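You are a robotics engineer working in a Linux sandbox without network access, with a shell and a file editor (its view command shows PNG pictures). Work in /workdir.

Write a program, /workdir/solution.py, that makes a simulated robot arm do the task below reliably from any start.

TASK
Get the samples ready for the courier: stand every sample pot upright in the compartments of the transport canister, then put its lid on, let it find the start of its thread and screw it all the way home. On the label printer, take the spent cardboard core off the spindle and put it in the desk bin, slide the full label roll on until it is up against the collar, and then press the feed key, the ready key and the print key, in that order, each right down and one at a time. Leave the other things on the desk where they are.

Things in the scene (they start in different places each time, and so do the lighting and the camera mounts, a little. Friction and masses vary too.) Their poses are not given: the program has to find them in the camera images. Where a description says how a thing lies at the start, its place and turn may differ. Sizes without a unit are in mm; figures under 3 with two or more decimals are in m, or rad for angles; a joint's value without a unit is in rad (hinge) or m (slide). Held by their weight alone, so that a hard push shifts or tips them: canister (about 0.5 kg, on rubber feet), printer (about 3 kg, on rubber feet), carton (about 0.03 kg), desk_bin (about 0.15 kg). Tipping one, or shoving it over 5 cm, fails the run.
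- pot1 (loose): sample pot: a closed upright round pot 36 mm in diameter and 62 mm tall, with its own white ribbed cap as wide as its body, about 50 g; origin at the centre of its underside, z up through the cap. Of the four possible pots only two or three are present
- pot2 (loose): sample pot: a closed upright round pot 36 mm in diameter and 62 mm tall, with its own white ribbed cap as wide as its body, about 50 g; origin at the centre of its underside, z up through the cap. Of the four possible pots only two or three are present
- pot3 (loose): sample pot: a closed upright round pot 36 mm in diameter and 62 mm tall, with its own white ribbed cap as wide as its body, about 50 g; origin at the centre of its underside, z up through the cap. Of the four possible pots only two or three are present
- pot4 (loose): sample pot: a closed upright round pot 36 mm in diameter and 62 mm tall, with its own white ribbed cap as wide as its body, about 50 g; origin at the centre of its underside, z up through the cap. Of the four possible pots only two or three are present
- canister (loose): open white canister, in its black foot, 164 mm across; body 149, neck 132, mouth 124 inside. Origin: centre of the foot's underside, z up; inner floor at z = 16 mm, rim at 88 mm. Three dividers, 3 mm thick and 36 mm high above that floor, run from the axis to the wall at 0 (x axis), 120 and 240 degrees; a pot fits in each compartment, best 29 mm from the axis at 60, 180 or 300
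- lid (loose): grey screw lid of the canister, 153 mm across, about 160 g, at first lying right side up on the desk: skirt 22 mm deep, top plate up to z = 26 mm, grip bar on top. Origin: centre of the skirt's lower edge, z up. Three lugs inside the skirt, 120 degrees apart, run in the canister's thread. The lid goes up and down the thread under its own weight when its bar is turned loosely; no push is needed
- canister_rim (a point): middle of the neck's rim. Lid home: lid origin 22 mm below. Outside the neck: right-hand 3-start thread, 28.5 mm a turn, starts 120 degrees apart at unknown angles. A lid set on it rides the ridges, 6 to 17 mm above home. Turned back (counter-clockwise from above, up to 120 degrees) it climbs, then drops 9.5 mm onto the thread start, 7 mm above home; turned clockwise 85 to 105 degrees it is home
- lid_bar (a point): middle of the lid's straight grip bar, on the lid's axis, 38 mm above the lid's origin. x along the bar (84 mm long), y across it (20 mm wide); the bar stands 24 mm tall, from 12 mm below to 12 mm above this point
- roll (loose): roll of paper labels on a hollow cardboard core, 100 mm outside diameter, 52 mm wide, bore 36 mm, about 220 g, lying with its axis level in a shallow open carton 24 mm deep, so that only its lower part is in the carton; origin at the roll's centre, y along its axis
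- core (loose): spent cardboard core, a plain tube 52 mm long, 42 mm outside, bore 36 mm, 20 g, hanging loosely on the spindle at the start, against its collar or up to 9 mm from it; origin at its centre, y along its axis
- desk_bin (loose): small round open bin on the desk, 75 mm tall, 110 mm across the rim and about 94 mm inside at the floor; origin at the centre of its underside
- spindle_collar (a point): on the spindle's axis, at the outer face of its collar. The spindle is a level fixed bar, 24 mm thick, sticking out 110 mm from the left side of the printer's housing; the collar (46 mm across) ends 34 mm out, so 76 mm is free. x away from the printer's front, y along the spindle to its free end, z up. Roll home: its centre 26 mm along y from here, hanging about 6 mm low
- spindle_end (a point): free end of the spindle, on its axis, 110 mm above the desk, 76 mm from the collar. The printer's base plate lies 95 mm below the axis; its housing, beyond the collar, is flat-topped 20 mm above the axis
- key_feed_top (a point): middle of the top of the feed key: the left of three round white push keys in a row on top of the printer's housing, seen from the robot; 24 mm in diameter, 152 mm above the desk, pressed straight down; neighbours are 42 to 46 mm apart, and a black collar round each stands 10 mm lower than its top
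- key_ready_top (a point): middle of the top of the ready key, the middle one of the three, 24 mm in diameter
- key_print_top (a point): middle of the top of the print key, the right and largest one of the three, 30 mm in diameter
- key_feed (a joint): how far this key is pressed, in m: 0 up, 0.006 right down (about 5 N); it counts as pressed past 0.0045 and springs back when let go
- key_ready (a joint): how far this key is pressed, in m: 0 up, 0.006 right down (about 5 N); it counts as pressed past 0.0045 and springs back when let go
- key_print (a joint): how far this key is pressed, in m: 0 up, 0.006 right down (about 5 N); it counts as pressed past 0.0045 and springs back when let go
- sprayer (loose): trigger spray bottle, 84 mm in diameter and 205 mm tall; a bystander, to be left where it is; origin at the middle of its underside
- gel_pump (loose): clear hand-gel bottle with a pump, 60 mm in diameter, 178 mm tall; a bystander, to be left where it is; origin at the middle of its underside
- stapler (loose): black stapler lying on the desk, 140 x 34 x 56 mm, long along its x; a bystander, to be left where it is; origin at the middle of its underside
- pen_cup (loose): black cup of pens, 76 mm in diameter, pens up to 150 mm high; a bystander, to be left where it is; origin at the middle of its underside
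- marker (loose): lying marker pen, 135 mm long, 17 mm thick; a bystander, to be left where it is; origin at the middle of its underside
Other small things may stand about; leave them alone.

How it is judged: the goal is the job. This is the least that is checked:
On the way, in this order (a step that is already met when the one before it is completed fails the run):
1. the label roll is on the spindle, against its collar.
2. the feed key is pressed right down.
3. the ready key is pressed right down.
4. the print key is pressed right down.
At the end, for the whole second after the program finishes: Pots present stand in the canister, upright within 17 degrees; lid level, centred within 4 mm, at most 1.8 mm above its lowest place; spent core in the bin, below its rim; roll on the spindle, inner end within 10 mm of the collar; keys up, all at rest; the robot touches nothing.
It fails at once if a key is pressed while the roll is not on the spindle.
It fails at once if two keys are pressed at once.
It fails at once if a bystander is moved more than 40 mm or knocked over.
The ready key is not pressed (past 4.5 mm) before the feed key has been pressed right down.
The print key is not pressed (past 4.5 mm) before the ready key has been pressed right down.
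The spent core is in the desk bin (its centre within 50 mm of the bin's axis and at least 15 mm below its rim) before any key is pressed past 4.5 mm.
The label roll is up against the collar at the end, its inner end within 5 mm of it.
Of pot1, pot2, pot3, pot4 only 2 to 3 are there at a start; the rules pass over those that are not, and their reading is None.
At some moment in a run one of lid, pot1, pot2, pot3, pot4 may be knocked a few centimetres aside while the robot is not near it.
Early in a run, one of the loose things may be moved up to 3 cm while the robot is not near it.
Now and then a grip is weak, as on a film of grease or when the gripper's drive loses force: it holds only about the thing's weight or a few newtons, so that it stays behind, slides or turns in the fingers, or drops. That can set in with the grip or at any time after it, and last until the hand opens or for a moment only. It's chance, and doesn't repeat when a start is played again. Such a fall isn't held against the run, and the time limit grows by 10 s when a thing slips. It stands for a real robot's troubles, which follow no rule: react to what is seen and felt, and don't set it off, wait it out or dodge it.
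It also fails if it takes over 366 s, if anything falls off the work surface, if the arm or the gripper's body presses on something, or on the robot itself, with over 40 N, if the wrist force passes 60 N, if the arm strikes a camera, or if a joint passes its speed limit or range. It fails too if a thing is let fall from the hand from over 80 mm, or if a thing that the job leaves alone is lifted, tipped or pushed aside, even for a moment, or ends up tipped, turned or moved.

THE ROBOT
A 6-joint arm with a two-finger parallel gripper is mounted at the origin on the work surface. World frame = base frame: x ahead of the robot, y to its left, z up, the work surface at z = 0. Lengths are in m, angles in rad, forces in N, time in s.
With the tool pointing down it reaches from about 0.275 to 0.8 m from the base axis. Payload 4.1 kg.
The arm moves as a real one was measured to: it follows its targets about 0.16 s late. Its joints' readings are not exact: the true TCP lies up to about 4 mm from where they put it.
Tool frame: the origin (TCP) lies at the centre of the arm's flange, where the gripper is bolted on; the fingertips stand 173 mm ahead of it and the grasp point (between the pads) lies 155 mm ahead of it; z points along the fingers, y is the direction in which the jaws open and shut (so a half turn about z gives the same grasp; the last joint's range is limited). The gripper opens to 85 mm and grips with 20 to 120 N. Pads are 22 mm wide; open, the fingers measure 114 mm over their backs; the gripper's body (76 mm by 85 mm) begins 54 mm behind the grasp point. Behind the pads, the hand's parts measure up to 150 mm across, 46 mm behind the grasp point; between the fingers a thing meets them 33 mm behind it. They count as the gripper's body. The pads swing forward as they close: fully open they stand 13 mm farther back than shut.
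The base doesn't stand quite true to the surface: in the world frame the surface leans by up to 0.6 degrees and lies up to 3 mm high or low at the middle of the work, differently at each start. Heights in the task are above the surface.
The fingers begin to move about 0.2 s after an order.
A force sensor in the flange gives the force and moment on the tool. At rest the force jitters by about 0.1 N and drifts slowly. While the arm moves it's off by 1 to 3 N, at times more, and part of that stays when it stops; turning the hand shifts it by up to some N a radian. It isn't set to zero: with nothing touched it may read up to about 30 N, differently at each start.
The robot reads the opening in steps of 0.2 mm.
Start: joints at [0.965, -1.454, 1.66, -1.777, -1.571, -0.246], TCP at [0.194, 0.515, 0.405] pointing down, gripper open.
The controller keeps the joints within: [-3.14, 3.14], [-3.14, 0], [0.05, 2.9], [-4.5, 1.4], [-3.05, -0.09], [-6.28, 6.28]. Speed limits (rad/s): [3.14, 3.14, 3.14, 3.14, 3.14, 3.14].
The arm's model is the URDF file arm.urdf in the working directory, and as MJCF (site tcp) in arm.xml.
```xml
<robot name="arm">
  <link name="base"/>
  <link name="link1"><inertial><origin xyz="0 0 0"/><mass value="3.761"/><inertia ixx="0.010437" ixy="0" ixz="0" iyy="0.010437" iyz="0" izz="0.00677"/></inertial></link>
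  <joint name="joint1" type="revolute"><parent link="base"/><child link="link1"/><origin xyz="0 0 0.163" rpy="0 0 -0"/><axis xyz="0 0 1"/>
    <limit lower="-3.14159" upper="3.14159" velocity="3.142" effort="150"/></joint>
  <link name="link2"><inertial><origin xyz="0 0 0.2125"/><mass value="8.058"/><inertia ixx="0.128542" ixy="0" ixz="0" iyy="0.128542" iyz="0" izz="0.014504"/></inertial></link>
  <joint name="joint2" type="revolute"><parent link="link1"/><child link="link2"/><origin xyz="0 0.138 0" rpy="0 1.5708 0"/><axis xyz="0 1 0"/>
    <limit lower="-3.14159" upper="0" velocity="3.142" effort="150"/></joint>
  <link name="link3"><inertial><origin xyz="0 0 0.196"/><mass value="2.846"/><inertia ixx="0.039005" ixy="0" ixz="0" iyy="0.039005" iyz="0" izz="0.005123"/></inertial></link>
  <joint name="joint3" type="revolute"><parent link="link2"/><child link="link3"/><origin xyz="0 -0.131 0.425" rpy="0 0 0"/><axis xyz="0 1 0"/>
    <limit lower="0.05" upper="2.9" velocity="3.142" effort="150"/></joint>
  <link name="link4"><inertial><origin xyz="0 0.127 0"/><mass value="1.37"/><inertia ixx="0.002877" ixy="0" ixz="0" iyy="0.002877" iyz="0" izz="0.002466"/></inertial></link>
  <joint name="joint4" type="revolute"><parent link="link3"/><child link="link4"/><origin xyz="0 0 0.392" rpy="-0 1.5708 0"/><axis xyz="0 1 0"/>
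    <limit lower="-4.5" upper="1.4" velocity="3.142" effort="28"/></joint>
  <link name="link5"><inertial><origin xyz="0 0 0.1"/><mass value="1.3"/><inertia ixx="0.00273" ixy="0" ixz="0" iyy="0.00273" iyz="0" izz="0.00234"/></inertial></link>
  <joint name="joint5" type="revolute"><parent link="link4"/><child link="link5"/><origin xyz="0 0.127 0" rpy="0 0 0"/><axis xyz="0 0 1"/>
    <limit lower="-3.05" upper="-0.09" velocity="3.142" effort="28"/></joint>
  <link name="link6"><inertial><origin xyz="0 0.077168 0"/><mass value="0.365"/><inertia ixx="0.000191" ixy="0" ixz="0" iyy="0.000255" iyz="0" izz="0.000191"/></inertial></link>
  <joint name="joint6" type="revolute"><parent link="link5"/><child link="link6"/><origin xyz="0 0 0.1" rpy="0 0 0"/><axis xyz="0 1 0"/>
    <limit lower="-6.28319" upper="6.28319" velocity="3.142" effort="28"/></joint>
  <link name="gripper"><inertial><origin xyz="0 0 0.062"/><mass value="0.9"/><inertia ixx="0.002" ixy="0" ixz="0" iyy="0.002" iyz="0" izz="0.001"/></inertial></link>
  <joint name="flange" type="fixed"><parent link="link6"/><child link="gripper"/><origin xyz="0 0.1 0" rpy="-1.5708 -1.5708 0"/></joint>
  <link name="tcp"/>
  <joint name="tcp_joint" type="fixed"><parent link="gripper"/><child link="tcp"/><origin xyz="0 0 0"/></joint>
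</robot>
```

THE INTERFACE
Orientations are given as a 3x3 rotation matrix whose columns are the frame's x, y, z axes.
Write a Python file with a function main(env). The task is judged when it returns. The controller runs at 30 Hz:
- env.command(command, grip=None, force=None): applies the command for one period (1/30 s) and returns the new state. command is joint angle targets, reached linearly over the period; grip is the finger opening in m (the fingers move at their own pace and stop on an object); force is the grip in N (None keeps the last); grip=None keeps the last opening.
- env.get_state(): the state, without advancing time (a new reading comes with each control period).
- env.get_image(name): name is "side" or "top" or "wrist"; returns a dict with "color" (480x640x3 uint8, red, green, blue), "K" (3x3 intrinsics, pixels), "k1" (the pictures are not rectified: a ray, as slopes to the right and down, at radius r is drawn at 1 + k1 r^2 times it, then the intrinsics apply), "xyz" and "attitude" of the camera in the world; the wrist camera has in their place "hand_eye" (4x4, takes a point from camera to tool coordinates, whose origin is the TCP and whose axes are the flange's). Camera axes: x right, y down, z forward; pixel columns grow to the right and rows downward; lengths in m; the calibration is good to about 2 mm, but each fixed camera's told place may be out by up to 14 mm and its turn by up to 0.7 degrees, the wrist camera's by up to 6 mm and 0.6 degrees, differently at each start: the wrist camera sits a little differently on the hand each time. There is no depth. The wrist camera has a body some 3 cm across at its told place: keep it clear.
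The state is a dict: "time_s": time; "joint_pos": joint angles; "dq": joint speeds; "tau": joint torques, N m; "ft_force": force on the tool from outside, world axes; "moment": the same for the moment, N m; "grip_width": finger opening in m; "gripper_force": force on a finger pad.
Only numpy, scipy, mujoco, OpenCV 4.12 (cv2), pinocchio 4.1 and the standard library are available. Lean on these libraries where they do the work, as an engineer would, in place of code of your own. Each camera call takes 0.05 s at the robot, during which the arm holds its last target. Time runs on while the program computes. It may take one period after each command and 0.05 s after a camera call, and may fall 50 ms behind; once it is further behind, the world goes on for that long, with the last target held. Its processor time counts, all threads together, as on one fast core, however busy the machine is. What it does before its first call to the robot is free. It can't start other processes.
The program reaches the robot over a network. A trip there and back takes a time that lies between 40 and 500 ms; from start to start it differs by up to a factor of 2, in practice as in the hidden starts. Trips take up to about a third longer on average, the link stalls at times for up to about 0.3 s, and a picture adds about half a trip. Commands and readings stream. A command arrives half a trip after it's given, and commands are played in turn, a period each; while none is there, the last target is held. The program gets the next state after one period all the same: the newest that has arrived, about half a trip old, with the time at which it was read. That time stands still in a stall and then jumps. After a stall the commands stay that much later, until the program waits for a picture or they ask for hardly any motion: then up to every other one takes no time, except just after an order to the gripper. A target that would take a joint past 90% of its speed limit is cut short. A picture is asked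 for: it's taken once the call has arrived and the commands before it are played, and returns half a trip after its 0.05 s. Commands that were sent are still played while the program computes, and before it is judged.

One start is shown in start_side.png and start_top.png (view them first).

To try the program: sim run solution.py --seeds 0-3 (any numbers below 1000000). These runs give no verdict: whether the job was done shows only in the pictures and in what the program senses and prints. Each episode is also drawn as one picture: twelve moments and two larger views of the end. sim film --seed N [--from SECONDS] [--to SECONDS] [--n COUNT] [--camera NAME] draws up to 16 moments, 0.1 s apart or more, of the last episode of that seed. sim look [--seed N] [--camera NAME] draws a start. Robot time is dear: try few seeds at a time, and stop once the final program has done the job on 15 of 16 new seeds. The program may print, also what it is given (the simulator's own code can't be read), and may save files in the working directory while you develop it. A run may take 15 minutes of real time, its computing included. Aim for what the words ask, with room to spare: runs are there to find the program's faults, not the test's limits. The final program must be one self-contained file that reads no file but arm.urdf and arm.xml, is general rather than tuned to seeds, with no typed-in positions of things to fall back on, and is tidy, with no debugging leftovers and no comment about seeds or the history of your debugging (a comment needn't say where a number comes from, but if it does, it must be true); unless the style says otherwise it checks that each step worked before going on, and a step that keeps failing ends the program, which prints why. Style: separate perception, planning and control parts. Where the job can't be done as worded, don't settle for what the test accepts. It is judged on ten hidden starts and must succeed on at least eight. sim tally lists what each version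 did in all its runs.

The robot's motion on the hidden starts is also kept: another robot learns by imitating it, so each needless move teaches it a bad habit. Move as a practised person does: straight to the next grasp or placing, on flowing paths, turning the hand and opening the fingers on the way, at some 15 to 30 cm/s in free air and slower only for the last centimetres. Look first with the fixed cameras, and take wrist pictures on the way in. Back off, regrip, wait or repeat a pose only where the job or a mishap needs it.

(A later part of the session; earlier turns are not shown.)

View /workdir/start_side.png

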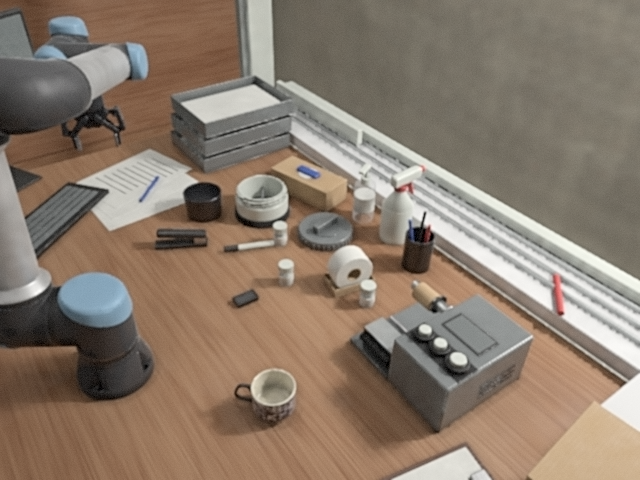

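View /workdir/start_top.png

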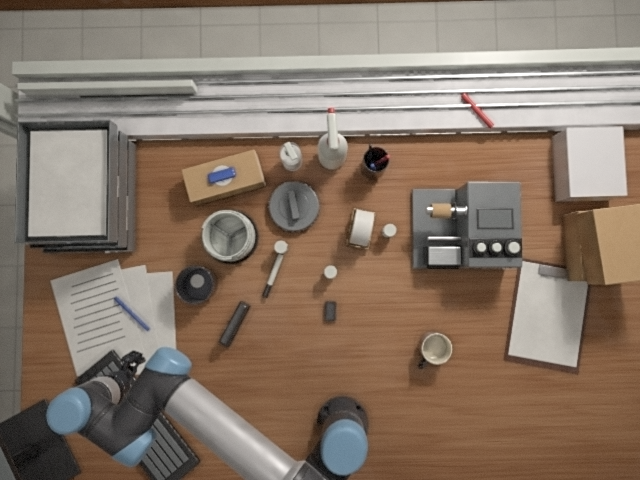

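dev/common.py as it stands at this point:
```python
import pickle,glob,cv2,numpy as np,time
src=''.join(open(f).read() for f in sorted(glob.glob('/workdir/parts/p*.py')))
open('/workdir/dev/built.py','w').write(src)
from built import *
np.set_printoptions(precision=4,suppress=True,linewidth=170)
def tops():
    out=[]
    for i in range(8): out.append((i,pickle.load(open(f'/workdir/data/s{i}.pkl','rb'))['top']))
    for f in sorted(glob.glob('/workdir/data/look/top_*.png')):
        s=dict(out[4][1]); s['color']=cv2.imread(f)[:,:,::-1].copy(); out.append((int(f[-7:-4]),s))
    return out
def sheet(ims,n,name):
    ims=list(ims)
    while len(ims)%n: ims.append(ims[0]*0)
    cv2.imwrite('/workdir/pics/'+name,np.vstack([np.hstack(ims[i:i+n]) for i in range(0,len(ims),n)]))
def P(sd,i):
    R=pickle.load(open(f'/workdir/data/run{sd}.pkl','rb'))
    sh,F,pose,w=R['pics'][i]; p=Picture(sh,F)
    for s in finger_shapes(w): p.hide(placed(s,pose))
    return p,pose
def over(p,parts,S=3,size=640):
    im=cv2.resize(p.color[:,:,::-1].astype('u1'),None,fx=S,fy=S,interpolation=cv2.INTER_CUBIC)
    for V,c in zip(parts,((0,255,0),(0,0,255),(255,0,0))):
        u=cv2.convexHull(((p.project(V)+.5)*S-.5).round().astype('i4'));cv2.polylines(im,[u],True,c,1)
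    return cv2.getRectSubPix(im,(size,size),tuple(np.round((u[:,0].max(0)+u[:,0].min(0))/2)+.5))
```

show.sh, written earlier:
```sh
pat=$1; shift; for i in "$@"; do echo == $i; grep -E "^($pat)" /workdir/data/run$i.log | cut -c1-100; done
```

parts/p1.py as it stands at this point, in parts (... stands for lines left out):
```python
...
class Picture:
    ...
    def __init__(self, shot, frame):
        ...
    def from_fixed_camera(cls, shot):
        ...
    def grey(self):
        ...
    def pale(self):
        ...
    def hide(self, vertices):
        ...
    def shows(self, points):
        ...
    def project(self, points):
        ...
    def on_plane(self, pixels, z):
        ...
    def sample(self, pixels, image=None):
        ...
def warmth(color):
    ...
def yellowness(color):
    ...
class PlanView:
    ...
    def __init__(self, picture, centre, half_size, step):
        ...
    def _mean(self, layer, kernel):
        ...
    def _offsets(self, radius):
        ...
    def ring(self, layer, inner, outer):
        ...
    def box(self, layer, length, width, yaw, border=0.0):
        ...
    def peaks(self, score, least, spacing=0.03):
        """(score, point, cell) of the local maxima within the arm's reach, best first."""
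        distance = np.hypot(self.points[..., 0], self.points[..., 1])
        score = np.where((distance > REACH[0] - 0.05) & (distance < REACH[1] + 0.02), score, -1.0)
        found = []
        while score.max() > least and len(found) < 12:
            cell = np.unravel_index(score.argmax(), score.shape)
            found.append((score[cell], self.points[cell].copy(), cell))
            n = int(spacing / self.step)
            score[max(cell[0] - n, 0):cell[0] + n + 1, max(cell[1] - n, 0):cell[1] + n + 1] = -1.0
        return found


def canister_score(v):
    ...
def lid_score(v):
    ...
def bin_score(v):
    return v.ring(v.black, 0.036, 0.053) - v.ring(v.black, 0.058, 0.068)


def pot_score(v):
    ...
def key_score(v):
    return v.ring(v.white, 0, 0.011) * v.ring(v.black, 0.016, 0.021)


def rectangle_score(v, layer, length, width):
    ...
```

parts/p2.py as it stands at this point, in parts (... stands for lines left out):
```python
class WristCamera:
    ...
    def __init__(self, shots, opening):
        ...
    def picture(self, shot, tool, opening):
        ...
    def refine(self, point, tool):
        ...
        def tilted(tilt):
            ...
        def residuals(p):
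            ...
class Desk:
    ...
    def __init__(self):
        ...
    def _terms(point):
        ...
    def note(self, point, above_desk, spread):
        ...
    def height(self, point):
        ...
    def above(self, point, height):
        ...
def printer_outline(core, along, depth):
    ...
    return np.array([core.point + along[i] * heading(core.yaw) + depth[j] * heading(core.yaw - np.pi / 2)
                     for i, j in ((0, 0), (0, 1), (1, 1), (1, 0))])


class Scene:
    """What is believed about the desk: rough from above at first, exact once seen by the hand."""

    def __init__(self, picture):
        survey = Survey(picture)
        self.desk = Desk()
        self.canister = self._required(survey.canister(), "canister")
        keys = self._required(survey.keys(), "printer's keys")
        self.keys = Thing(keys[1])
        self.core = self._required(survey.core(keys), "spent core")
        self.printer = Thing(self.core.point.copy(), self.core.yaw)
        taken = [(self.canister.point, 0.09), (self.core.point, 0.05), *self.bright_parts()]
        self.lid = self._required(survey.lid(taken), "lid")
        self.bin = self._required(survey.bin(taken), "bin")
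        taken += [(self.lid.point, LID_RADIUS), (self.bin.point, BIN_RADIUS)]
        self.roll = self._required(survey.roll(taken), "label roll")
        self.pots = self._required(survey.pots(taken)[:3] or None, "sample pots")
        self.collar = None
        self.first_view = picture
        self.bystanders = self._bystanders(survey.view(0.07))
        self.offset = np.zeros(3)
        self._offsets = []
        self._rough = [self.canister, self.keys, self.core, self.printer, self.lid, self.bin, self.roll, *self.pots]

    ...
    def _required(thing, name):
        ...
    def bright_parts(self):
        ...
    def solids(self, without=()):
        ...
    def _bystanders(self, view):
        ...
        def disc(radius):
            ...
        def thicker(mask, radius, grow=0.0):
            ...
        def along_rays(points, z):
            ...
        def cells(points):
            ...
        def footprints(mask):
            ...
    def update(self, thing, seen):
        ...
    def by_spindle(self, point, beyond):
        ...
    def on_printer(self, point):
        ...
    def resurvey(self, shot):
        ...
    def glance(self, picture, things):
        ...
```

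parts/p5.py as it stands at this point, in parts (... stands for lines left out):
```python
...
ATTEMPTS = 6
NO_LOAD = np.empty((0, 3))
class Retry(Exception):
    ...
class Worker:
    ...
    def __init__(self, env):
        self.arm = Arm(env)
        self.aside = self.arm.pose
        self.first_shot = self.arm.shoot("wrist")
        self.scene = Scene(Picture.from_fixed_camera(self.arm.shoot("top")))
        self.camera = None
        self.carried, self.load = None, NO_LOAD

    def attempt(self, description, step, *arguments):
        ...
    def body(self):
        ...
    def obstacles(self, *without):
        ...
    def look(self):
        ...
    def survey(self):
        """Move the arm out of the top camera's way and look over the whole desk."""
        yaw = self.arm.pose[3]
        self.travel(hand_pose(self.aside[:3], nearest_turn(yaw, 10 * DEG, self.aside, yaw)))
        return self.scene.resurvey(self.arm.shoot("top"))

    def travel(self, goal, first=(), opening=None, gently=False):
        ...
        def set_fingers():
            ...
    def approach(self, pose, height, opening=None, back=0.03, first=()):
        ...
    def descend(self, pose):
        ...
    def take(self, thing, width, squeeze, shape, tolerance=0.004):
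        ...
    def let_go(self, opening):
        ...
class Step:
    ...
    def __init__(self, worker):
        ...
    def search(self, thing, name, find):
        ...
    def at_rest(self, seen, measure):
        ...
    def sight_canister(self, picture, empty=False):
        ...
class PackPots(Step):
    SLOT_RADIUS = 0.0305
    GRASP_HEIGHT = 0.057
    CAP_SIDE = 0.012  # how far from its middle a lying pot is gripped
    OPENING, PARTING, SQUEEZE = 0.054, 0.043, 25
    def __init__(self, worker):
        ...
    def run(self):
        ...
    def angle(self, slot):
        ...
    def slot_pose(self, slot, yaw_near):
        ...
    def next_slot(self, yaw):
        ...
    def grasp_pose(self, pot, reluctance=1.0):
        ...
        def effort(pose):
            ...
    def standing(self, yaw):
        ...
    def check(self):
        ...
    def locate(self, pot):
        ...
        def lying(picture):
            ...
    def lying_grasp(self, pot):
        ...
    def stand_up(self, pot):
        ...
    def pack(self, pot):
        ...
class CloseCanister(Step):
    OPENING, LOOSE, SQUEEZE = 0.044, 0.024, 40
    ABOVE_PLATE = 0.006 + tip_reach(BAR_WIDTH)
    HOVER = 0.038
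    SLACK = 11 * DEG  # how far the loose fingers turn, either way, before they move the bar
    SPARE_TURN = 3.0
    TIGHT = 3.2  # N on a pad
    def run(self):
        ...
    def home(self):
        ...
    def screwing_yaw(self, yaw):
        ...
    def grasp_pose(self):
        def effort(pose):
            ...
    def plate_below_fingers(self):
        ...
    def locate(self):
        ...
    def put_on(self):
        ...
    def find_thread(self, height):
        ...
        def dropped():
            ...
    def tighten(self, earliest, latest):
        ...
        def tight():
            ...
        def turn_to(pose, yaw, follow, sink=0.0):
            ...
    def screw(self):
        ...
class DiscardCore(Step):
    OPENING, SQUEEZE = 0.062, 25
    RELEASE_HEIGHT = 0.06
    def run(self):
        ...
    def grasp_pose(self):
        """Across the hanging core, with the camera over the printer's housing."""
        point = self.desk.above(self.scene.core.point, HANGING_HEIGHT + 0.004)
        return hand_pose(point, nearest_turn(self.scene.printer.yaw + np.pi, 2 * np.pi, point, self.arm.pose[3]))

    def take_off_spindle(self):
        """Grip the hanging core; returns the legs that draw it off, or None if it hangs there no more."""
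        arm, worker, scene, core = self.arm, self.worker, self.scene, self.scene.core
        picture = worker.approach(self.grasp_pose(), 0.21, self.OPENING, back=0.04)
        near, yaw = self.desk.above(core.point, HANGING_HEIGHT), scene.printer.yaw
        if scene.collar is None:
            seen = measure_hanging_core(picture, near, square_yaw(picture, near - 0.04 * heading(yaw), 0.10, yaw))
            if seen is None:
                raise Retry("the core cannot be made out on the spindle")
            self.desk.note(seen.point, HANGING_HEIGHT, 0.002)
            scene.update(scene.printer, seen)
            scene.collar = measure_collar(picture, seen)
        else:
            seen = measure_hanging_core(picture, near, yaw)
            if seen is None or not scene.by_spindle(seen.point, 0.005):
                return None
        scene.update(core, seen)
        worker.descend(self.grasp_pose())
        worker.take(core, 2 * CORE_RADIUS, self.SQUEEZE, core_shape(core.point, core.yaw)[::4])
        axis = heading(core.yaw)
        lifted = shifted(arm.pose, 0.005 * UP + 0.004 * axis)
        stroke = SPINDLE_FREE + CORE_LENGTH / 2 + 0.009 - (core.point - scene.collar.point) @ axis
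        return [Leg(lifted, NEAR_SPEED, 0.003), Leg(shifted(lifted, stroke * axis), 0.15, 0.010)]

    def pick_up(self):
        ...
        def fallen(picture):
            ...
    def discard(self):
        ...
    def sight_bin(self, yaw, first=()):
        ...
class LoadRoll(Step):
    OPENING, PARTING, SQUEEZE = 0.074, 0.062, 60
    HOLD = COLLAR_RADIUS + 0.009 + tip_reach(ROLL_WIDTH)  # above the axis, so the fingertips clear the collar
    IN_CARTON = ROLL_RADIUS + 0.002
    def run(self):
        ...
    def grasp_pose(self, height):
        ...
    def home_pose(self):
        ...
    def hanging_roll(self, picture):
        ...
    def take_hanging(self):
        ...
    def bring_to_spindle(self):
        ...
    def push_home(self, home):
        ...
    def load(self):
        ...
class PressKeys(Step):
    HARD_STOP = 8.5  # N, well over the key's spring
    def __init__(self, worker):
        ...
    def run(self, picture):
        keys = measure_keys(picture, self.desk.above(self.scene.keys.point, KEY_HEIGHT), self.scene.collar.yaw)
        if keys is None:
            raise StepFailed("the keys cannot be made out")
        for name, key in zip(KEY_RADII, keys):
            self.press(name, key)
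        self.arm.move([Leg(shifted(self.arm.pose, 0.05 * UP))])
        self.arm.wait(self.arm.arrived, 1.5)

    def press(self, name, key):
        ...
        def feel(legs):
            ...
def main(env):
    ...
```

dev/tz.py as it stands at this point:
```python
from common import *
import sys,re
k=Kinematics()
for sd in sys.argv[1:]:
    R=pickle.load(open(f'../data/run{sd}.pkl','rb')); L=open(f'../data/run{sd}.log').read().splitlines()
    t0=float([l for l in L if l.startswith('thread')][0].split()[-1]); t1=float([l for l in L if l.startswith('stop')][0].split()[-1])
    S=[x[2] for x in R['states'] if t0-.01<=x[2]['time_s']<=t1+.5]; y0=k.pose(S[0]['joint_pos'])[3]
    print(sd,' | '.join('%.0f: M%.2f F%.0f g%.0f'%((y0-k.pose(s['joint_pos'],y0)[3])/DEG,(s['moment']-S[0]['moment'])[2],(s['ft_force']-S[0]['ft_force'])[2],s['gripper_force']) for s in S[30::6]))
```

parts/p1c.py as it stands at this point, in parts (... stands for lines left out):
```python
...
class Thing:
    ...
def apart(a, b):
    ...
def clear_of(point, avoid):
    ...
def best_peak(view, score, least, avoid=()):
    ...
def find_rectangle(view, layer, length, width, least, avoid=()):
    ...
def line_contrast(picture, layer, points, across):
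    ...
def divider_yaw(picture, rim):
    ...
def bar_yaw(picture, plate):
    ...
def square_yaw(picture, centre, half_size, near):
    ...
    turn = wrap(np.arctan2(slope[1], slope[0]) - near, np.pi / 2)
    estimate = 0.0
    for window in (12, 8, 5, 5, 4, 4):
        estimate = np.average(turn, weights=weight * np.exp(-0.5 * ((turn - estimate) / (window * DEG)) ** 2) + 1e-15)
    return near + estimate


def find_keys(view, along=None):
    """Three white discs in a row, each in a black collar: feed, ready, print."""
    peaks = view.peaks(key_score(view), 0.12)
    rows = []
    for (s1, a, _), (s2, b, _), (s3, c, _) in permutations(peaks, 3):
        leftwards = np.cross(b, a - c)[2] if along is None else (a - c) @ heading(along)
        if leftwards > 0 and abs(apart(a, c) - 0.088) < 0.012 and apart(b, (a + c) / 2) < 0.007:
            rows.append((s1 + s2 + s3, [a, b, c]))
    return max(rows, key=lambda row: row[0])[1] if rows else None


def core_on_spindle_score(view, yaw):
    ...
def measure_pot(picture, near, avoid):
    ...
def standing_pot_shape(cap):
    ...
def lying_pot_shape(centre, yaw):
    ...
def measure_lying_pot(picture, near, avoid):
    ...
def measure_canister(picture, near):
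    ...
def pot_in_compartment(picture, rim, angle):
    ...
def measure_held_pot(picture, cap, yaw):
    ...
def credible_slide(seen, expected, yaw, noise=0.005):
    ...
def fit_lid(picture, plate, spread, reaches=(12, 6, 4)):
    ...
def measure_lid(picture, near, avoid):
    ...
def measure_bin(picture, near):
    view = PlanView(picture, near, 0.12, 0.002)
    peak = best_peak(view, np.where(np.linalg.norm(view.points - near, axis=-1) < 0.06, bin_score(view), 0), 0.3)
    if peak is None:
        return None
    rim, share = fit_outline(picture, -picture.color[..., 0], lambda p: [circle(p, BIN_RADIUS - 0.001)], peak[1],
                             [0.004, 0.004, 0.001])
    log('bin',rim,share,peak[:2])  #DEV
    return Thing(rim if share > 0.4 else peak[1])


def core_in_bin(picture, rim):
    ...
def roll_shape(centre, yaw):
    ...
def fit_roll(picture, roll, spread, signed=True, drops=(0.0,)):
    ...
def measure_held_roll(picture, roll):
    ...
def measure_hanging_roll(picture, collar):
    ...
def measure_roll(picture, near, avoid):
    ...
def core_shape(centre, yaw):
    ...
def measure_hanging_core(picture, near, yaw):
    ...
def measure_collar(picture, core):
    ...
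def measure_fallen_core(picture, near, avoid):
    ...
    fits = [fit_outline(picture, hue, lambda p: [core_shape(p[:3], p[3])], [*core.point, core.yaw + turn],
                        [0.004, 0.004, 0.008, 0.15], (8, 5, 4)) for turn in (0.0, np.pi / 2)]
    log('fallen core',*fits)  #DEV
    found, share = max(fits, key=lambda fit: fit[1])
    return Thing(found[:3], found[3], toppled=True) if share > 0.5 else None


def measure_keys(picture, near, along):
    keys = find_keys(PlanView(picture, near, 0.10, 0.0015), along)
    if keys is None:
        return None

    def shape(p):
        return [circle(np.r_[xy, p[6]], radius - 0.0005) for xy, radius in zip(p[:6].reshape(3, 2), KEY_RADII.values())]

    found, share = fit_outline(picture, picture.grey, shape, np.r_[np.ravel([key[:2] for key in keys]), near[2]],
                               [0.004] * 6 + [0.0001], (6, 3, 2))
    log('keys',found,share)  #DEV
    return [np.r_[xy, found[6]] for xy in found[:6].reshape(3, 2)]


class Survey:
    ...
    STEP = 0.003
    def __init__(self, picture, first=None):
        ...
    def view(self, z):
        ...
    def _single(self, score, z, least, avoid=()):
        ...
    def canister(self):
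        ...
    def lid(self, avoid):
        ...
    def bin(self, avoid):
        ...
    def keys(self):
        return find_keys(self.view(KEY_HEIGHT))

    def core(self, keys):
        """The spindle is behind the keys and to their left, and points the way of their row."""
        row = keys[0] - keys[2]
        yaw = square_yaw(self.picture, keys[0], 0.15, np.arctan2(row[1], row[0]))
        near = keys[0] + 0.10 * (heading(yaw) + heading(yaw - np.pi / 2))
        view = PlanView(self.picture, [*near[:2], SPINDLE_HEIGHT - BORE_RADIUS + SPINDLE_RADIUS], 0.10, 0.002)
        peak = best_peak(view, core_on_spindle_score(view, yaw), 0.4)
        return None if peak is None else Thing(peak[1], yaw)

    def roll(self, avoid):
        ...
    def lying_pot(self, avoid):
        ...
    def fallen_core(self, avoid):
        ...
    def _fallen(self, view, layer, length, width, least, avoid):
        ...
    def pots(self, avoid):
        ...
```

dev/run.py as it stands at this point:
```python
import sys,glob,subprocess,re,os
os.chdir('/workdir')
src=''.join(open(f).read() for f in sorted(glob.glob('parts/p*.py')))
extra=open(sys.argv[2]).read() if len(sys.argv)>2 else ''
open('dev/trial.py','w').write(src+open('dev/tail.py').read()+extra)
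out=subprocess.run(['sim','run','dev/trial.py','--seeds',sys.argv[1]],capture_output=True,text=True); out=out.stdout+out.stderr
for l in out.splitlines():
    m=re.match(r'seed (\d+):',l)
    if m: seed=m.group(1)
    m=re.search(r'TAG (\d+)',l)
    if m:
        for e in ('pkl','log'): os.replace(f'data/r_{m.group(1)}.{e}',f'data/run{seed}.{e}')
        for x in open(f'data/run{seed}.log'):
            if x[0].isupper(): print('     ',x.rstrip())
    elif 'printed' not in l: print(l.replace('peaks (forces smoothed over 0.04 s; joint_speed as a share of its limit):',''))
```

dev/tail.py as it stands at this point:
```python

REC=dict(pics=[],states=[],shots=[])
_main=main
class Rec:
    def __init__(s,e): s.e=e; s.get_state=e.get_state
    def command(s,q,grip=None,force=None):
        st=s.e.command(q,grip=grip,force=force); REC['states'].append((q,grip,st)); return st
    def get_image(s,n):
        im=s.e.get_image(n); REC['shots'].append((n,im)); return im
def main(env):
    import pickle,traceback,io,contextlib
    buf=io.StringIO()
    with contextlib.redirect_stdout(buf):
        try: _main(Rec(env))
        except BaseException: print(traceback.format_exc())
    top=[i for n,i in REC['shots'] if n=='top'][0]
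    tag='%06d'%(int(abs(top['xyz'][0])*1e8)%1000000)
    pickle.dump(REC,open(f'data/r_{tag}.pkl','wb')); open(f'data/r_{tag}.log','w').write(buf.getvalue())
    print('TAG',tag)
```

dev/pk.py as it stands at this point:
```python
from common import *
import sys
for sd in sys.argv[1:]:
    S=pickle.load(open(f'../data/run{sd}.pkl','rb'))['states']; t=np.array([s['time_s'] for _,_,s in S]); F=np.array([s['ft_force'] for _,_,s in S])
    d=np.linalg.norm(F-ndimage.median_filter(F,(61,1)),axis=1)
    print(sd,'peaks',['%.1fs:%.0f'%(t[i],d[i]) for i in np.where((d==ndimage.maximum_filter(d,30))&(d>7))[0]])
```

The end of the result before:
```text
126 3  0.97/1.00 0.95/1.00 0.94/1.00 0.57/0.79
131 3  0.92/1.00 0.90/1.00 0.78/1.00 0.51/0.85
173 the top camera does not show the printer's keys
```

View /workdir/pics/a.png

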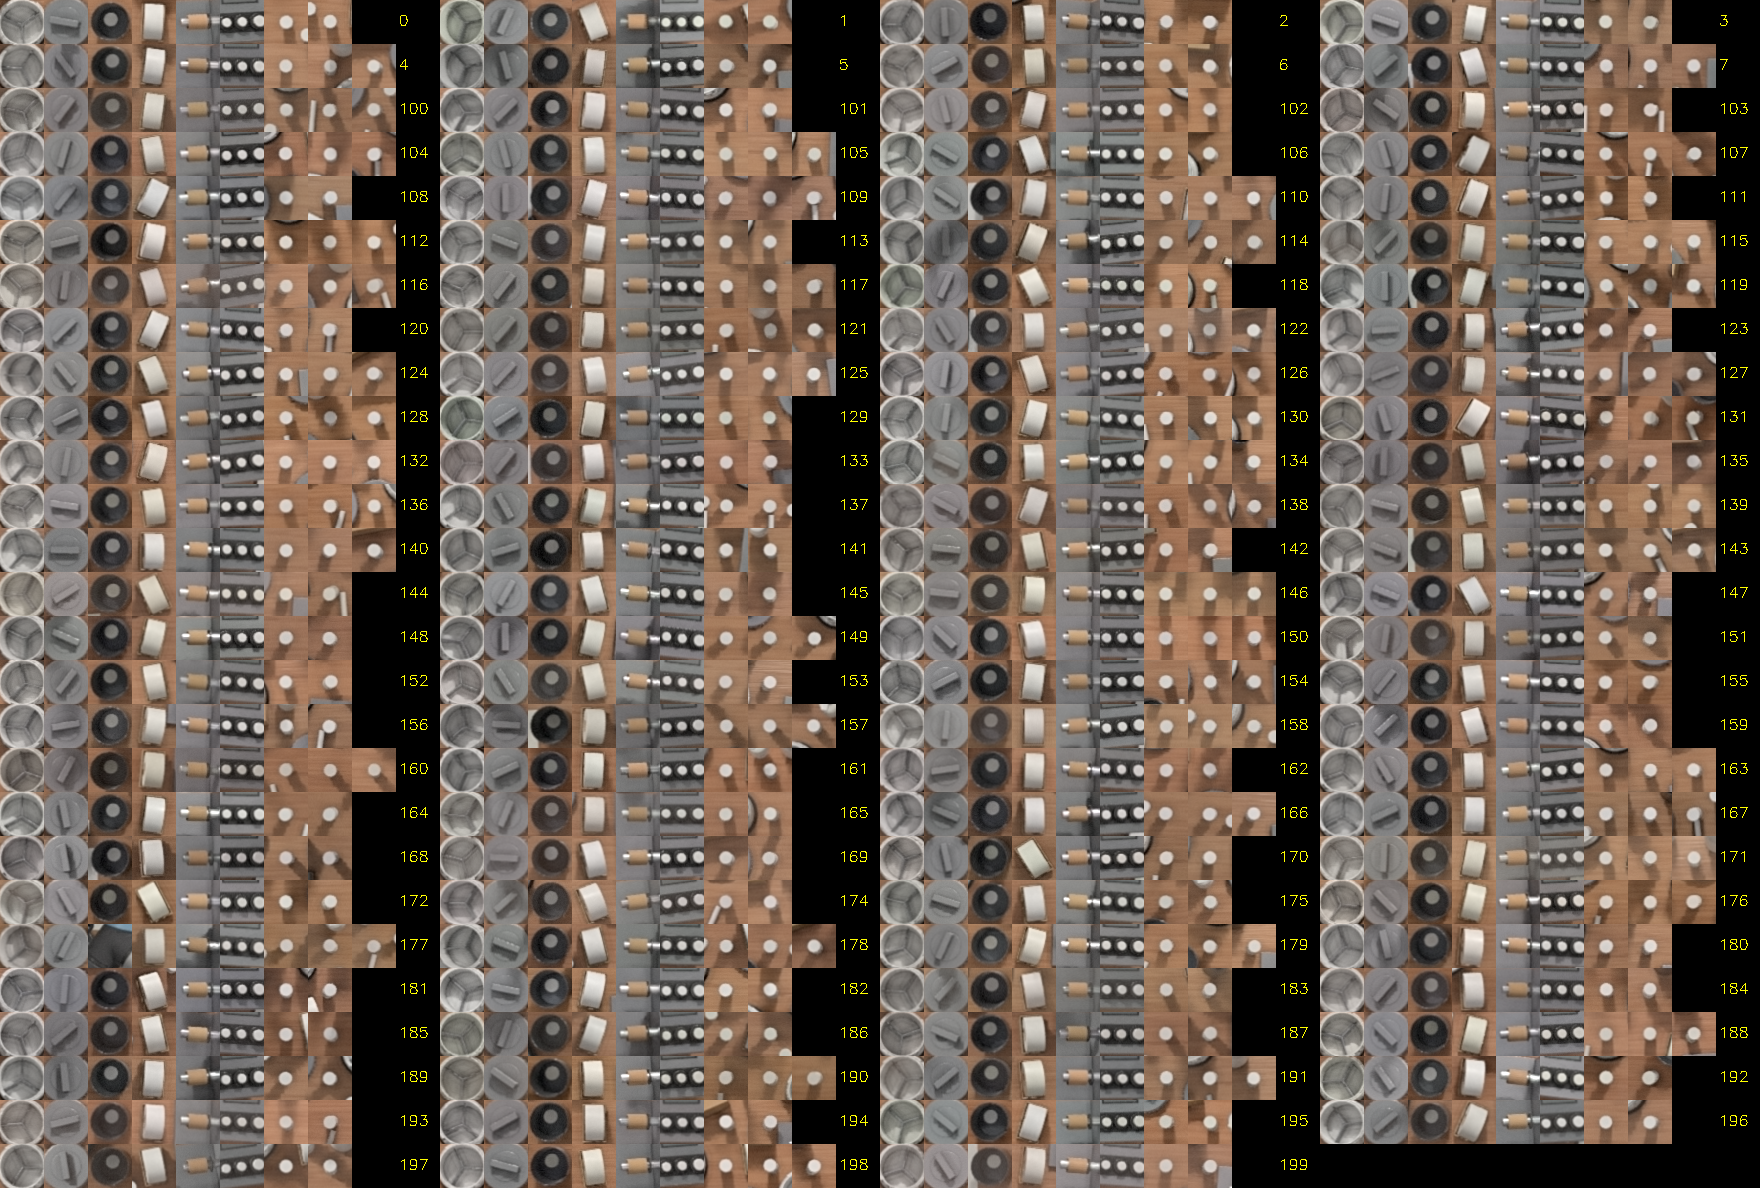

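```bash
cd /workdir; python - <<'E'
s=open('parts/p1.py').read()
s=s.replace("    return v.ring(v.white, 0, 0.011) * v.ring(v.black, 0.016, 0.021)","""    top = v.ring(v.light, 0, 0.011)
    return v.ring(v.plain, 0, 0.021) ** 2 * (top - v.ring(v.light, 0.016, 0.021)) / (top + 0.3)""")
s=s.replace("    return v.ring(v.black, 0.036, 0.053) - v.ring(v.black, 0.058, 0.068)","    dark = (v.black + np.clip((0.85 - v.light) / 0.25, 0, 1)) / 2\n    return v.ring(dark, 0.036, 0.053) - v.ring(dark, 0.058, 0.068)")
open('parts/p1.py','w').write(s)
s=open('parts/p2.py').read()
s=s.replace("    def __init__(self, picture):\n        survey","    def __init__(self, picture, hand):\n        survey")
s=s.replace("        taken = [(self.canister.point, 0.09), (self.core.point, 0.05), *self.bright_parts()]","        behind_wrist = picture.on_plane(picture.project(tool_frame(hand)[:3, 3]), BIN_HEIGHT)\n        taken = [(behind_wrist, 0.17), (self.canister.point, 0.09), (self.core.point, 0.05), *self.bright_parts()]")
open('parts/p2.py','w').write(s)
s=open('parts/p5.py').read()
s=s.replace('self.arm.shoot("top")))','self.arm.shoot("top")), self.arm.pose)',1)
open('parts/p5.py','w').write(s)
E
grep -n "shoot(\"top" parts/p5.py; cd dev; cat > t15.py <<'E'
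from common import *
import built; built.log=lambda *a:0
X=[]
for i,s in tops():
    p=Picture.from_fixed_camera(s); H=np.array([.1936,.5147,.25,1.211,0])
    try: sc=Scene(p,H)
    except StepFailed as e: print(i,e); continue
    S=Survey(p); bw=p.on_plane(p.project(tool_frame(H)[:3,3]),.075); av=[(bw,.17),(sc.canister.point,.09),*sc.bright_parts()]
    def two(f,z,av):
        v=S.view(z); return ([a[0] for a in v.peaks(f(v),.05,.05) if clear_of(a[1],av)]+[0,0,0])
    X.append([i,apart(sc.bin.point,bw),*two(bin_score,.075,av)[:2],*two(lid_score,.026,av)[:2],*two(canister_score,.088,[])[:2],*two(key_score,.152,[])[2:4],*sc.bin.point[:2],apart(sc.keys.point,sc.core.point)])
X=np.array(X); np.set_printoptions(precision=2); print(X.min(0),X.max(0),X[X.argmin(0),0],sep='\n'); print((X[:,2]-X[:,3]).min())
for sd in (5,8,9,10,11):
    L=open(f'../data/run{sd}.log').read().splitlines(); built.log=print
    j=[i for i,l in enumerate(L) if l.startswith('keys')][0]; i=int([l for l in L[:j] if l.startswith('look')][-1].split()[1]); k=np.array(L[j].split('[')[1].split(']')[0].split(),float)
    measure_keys(P(sd,i)[0],k[[2,3,6]],1.57)
    j=[i for i,l in enumerate(L) if l.startswith('bin')][0]; i=int([l for l in L[:j] if l.startswith('look')][-1].split()[1]); k=np.array(L[j].split('[')[1].split(']')[0].split(),float)
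    print(k,end=' ');measure_bin(P(sd,i)[0],k)
sheet([cv2.imread(f'../data/look/top_{i}.png') for i in (173,177)],2,'a.png')
E
python t15.py
```

View /workdir/pics/a.png

```text
20:        self.scene = Scene(Picture.from_fixed_camera(self.arm.shoot("top")), self.arm.pose)
55:        return self.scene.resurvey(self.arm.shoot("top"))
[0.   0.33 0.59 0.21 0.94 0.33 0.66 0.28 0.28 0.26 0.26 0.2  0.16]
[199.     0.59   0.86   0.4    0.99   0.42   0.95   0.47   0.46   0.43   0.52   0.48   0.18]
[  0. 180. 161. 138. 134. 122. 116. 115. 171. 171. 148. 117. 107.]
0.2872922420501709
keys [ 0.49 -0.29  0.49 -0.33  0.49 -0.37  0.15] 0.8019323671497585
[0.41 0.26 0.08] bin [0.41 0.26 0.08] 0.6727272727272727 (np.float32(0.65040874), array([0.41, 0.26, 0.08]))
keys [ 0.42 -0.39  0.42 -0.43  0.42 -0.47  0.15] 0.7980769230769231
[0.31 0.33 0.08] bin [0.31 0.33 0.08] 0.7568807339449541 (np.float32(0.63923764), array([0.31, 0.33, 0.08]))
keys [ 0.36 -0.35  0.36 -0.39  0.36 -0.43  0.15] 0.7136150234741784
[0.31 0.29 0.08] bin [0.31 0.29 0.08] 0.7085201793721974 (np.float32(0.57512057), array([0.31, 0.29, 0.08]))
keys [ 0.44 -0.39  0.44 -0.43  0.43 -0.48  0.16] 0.8238095238095238
[0.37 0.25 0.08] bin [0.36 0.25 0.08] 0.46846846846846846 (np.float32(0.6225169), array([0.37, 0.25, 0.08]))
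keys [ 0.49 -0.38  0.49 -0.42  0.49 -0.47  0.15] 0.8260869565217391
[0.37 0.23 0.07] bin [0.37 0.23 0.07] 0.4909090909090909 (np.float32(0.4310723), array([0.37, 0.23, 0.07]))
```

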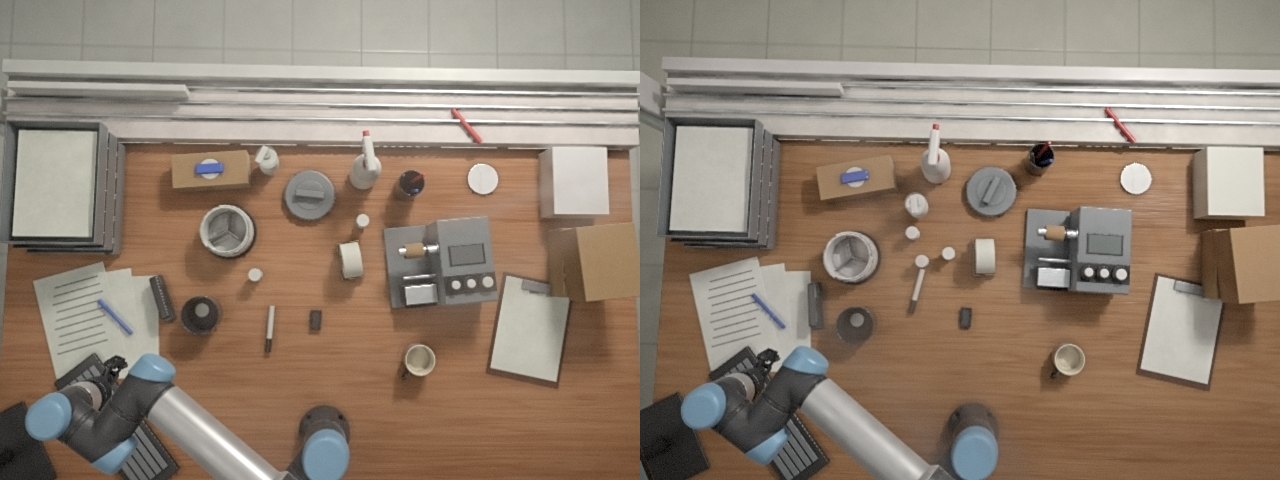

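```bash
cd /workdir; python - <<'E'
s=open('parts/p1.py').read()
s=s.replace("len(found) < 12","len(found) < 24").replace("v.ring(v.light, 0.016, 0.021)) / (top","v.ring(v.light, 0.017, 0.022)) / (top").replace("dark = (v.black + np.clip((0.85 - v.light) / 0.25, 0, 1)) / 2","dark = 0.7 * v.black + 0.3 * np.clip((0.85 - v.light) / 0.25, 0, 1)")
open('parts/p1.py','w').write(s)
s=open('parts/p1c.py').read()
a=s.index("    for (s1, a, _), (s2"); b=s.index("    return max(rows")
s=s[:a]+'''    for (s1, a, _), (s3, c, _) in permutations(peaks, 2):
        if abs(apart(a, c) - 0.088) < 0.012 and np.cross(a, a - c)[2] > 0:
            rows += [(s1 + s2 + s3, [a, b, c]) for s2, b, _ in peaks if apart(b, (a + c) / 2) < 0.007]
'''+s[b:]
s=s.replace("def find_keys(view, along=None)","def find_keys(view)").replace("def measure_keys(picture, near, along)","def measure_keys(picture, near)").replace("0.0015), along)","0.0015))").replace("bin_score(view), 0), 0.3)","bin_score(view), 0), 0.2)")
s=s.replace("each in a black collar: feed, ready, print.","each in a black collar; from the robot's left to its right.")
s=s.replace("SPINDLE_HEIGHT - BORE_RADIUS + SPINDLE_RADIUS","HANGING_HEIGHT")
open('parts/p1c.py','w').write(s)
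s=open('parts/p5.py').read()
s=s.replace("KEY_HEIGHT), self.scene.collar.yaw)","KEY_HEIGHT))")
open('parts/p5.py','w').write(s)
s=open('dev/tail.py').read()
s=s.replace("_main=main\n","_main=main\nW=[]; _wi=Worker.__init__\ndef _w(s,e): _wi(s,e); W.append(s)\nWorker.__init__=_w\n").replace("        try: _main(Rec(env))\n","        try: _main(Rec(env)); print('End',W[0].arm.state['time_s']); W[0].survey()\n")
open('dev/tail.py','w').write(s)
E
cat > dev/diff.py <<'E'
from common import *
import sys
ims=[]
for sd in sys.argv[1:]:
    T=[s['color'][100:390,110:570,::-1] for n,s in pickle.load(open(f'../data/run{sd}.pkl','rb'))['shots'] if n=='top']
    a,b=[cv2.GaussianBlur(t.astype('f4'),(0,0),.7) for t in (T[0],T[-1])]; b=b*np.median((a+1)/(b+1))
    im=np.hstack([T[-1],np.clip(128+3*(b-a),0,255).astype('u1')]); cv2.putText(im,sd,(5,20),0,.7,(0,0,255),2); ims.append(im)
sheet(ims,2,'a.png')
E
(cd dev; sed -i 's/,1.57)/)/' t15.py; python t15.py | head -5); time python dev/run.py 3,17,18,19,20,21,106,119; cd dev; python diff.py 3 17 18 19 20 21 106 119; python pk.py 3 17 18 19 20 21 106 119; sh show.sh "thread|stop|roll [sg]" 3 17 18 19 20 21 106 119
```

View /workdir/pics/a.png

```text
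[0.   0.33 0.57 0.19 0.94 0.33 0.66 0.28 0.31 0.29 0.26 0.2  0.16]
[199.     0.59   0.89   0.4    0.99   0.42   0.95   0.47   0.48   0.44   0.52   0.48   0.17]
[  0. 180. 165. 173. 134. 122. 116. 115. 165. 183. 148. 117. 137.]
0.2700084149837494
keys [ 0.49 -0.29  0.49 -0.33  0.49 -0.37  0.15] 0.7439613526570048
seed 3: ran (79.13 s, 1.71 s of it while the program computed)
   {'wrist_N': 18.12, 'joint_speed': 0.56}
      SLIP [ 0.4177 -0.0373  0.0577 -0.7156  0.0004] [ 0.0001 -0.      0.0001  0.      0.0004] 14.625
      Packing a pot: the grip gave way.
      Done: samples packed, printer reloaded, keys pressed.
      End 72.975
seed 17: ran (78.57 s, 1.55 s of it while the program computed)
   {'wrist_N': 31.63, 'joint_speed': 0.47}
      Done: samples packed, printer reloaded, keys pressed.
      End 72.125
seed 18: ran (82.67 s, 1.53 s of it while the program computed)
   {'wrist_N': 25.43, 'joint_speed': 0.57}
      Done: samples packed, printer reloaded, keys pressed.
      End 76.0083
seed 19: ran (82.31 s, 1.6 s of it while the program computed)
   {'wrist_N': 23.76, 'joint_speed': 0.6}
      Done: samples packed, printer reloaded, keys pressed.
      End 76.1333
seed 20: ran (81.46 s, 1.73 s of it while the program computed)
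   {'wrist_N': 27.3, 'joint_speed': 0.58}
      Packing a pot: the fingers missed.
      Done: samples packed, printer reloaded, keys pressed.
      End 75.7333
seed 21: ran (81.99 s, 1.61 s of it while the program computed)
   {'wrist_N': 20.85, 'joint_speed': 0.51}
      Done: samples packed, printer reloaded, keys pressed.
      End 75.5833
seed 106: ran (73.48 s, 1.57 s of it while the program computed)
   {'wrist_N': 22.2, 'joint_speed': 0.56}
      Done: samples packed, printer reloaded, keys pressed.
      End 67.55
seed 119: ran (78.67 s, 1.59 s of it while the program computed)
   {'wrist_N': 21.07, 'joint_speed': 0.57}
      Done: samples packed, printer reloaded, keys pressed.
      End 72.6083
seed 3 drawn, picture: /workdir/pics/film_45_3.png
seed 17 drawn, picture: /workdir/pics/film_45_17.png
seed 18 drawn, picture: /workdir/pics/film_45_18.png
seed 19 drawn, picture: /workdir/pics/film_45_19.png
seed 20 drawn, picture: /workdir/pics/film_45_20.png
seed 21 drawn, picture: /workdir/pics/film_45_21.png
seed 106 drawn, picture: /workdir/pics/film_45_106.png
seed 119 drawn, picture: /workdir/pics/film_45_119.png
8 run
3 peaks ['18.2s:13', '35.9s:8', '58.5s:12', '65.0s:15', '69.5s:15', '70.8s:13', '72.3s:14']
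17 peaks ['56.5s:7', '62.5s:15', '68.2s:28', '68.9s:13', '69.7s:15', '71.5s:13']
18 peaks ['67.7s:19', '72.3s:23', '73.6s:15', '74.4s:11', '75.3s:15']
19 peaks ['6.2s:11', '61.8s:8', '67.3s:19', '72.5s:20', '73.1s:8', '73.8s:14', '75.4s:14']
20 peaks ['5.6s:11', '9.7s:14', '25.6s:10', '35.6s:11', '61.8s:16', '67.3s:18', '72.4s:24', '73.7s:25', '75.1s:26']
21 peaks ['34.5s:14', '40.6s:8', '49.8s:8', '61.0s:10', '67.1s:14', '72.0s:17', '73.2s:15', '74.9s:15']
106 peaks ['53.3s:17', '59.1s:15', '64.0s:19', '65.3s:15', '66.8s:15']
119 peaks ['5.9s:11', '13.9s:11', '32.0s:16', '58.1s:16', '64.0s:13', '69.1s:18', '70.5s:14', '72.0s:14']
== 3
thread True 6.5602 turn 49.2895 h 0.0147 implied h 0.0134 36.4333
stop True 0.5303 108.4921 40.475
roll stop -0.0006
roll gap -0.0013
== 17
thread True 6.6728 turn 76.661 h 0.0113 implied h 0.0112 35.6667
stop True 0.3863 108.7705 40.0333
roll stop -0.0003
roll gap -0.0014
== 18
thread False 0.1201 turn 94.4511 h 0.0144 implied h 0.0098 34.8583
stop True 0.3643 192.8208 43.5833
roll stop -0.001
roll gap -0.0021
== 19
thread True 8.7982 turn 79.4157 h 0.0088 implied h 0.011 40.175
stop True 0.3729 109.1659 44.375
roll stop -0.001
roll gap -0.0021
== 20
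thread True 5.8005 turn 65.7515 h 0.0107 implied h 0.0121 42.575
stop True 1.4845 107.6353 46.575
roll stop -0.0002
roll gap -0.001
== 21
thread True 3.6338 turn 23.4554 h 0.0137 implied h 0.0154 40.7583
stop True 0.1656 108.0231 44.8917
roll stop 0.0001
roll gap -0.0003
== 106
thread True 3.9802 turn 20.9867 h 0.0152 implied h 0.0156 32.8167
stop True 0.1856 109.6884 36.95
roll stop -0.0006
roll gap -0.0018
== 119
thread True 6.3555 turn 84.4774 h 0.0102 implied h 0.0106 38.6083
stop True 0.2551 108.7829 42.675
roll stop -0.0007
roll gap -0.002

real	7m56.310s
user	0m0.139s
sys	0m0.041s
```

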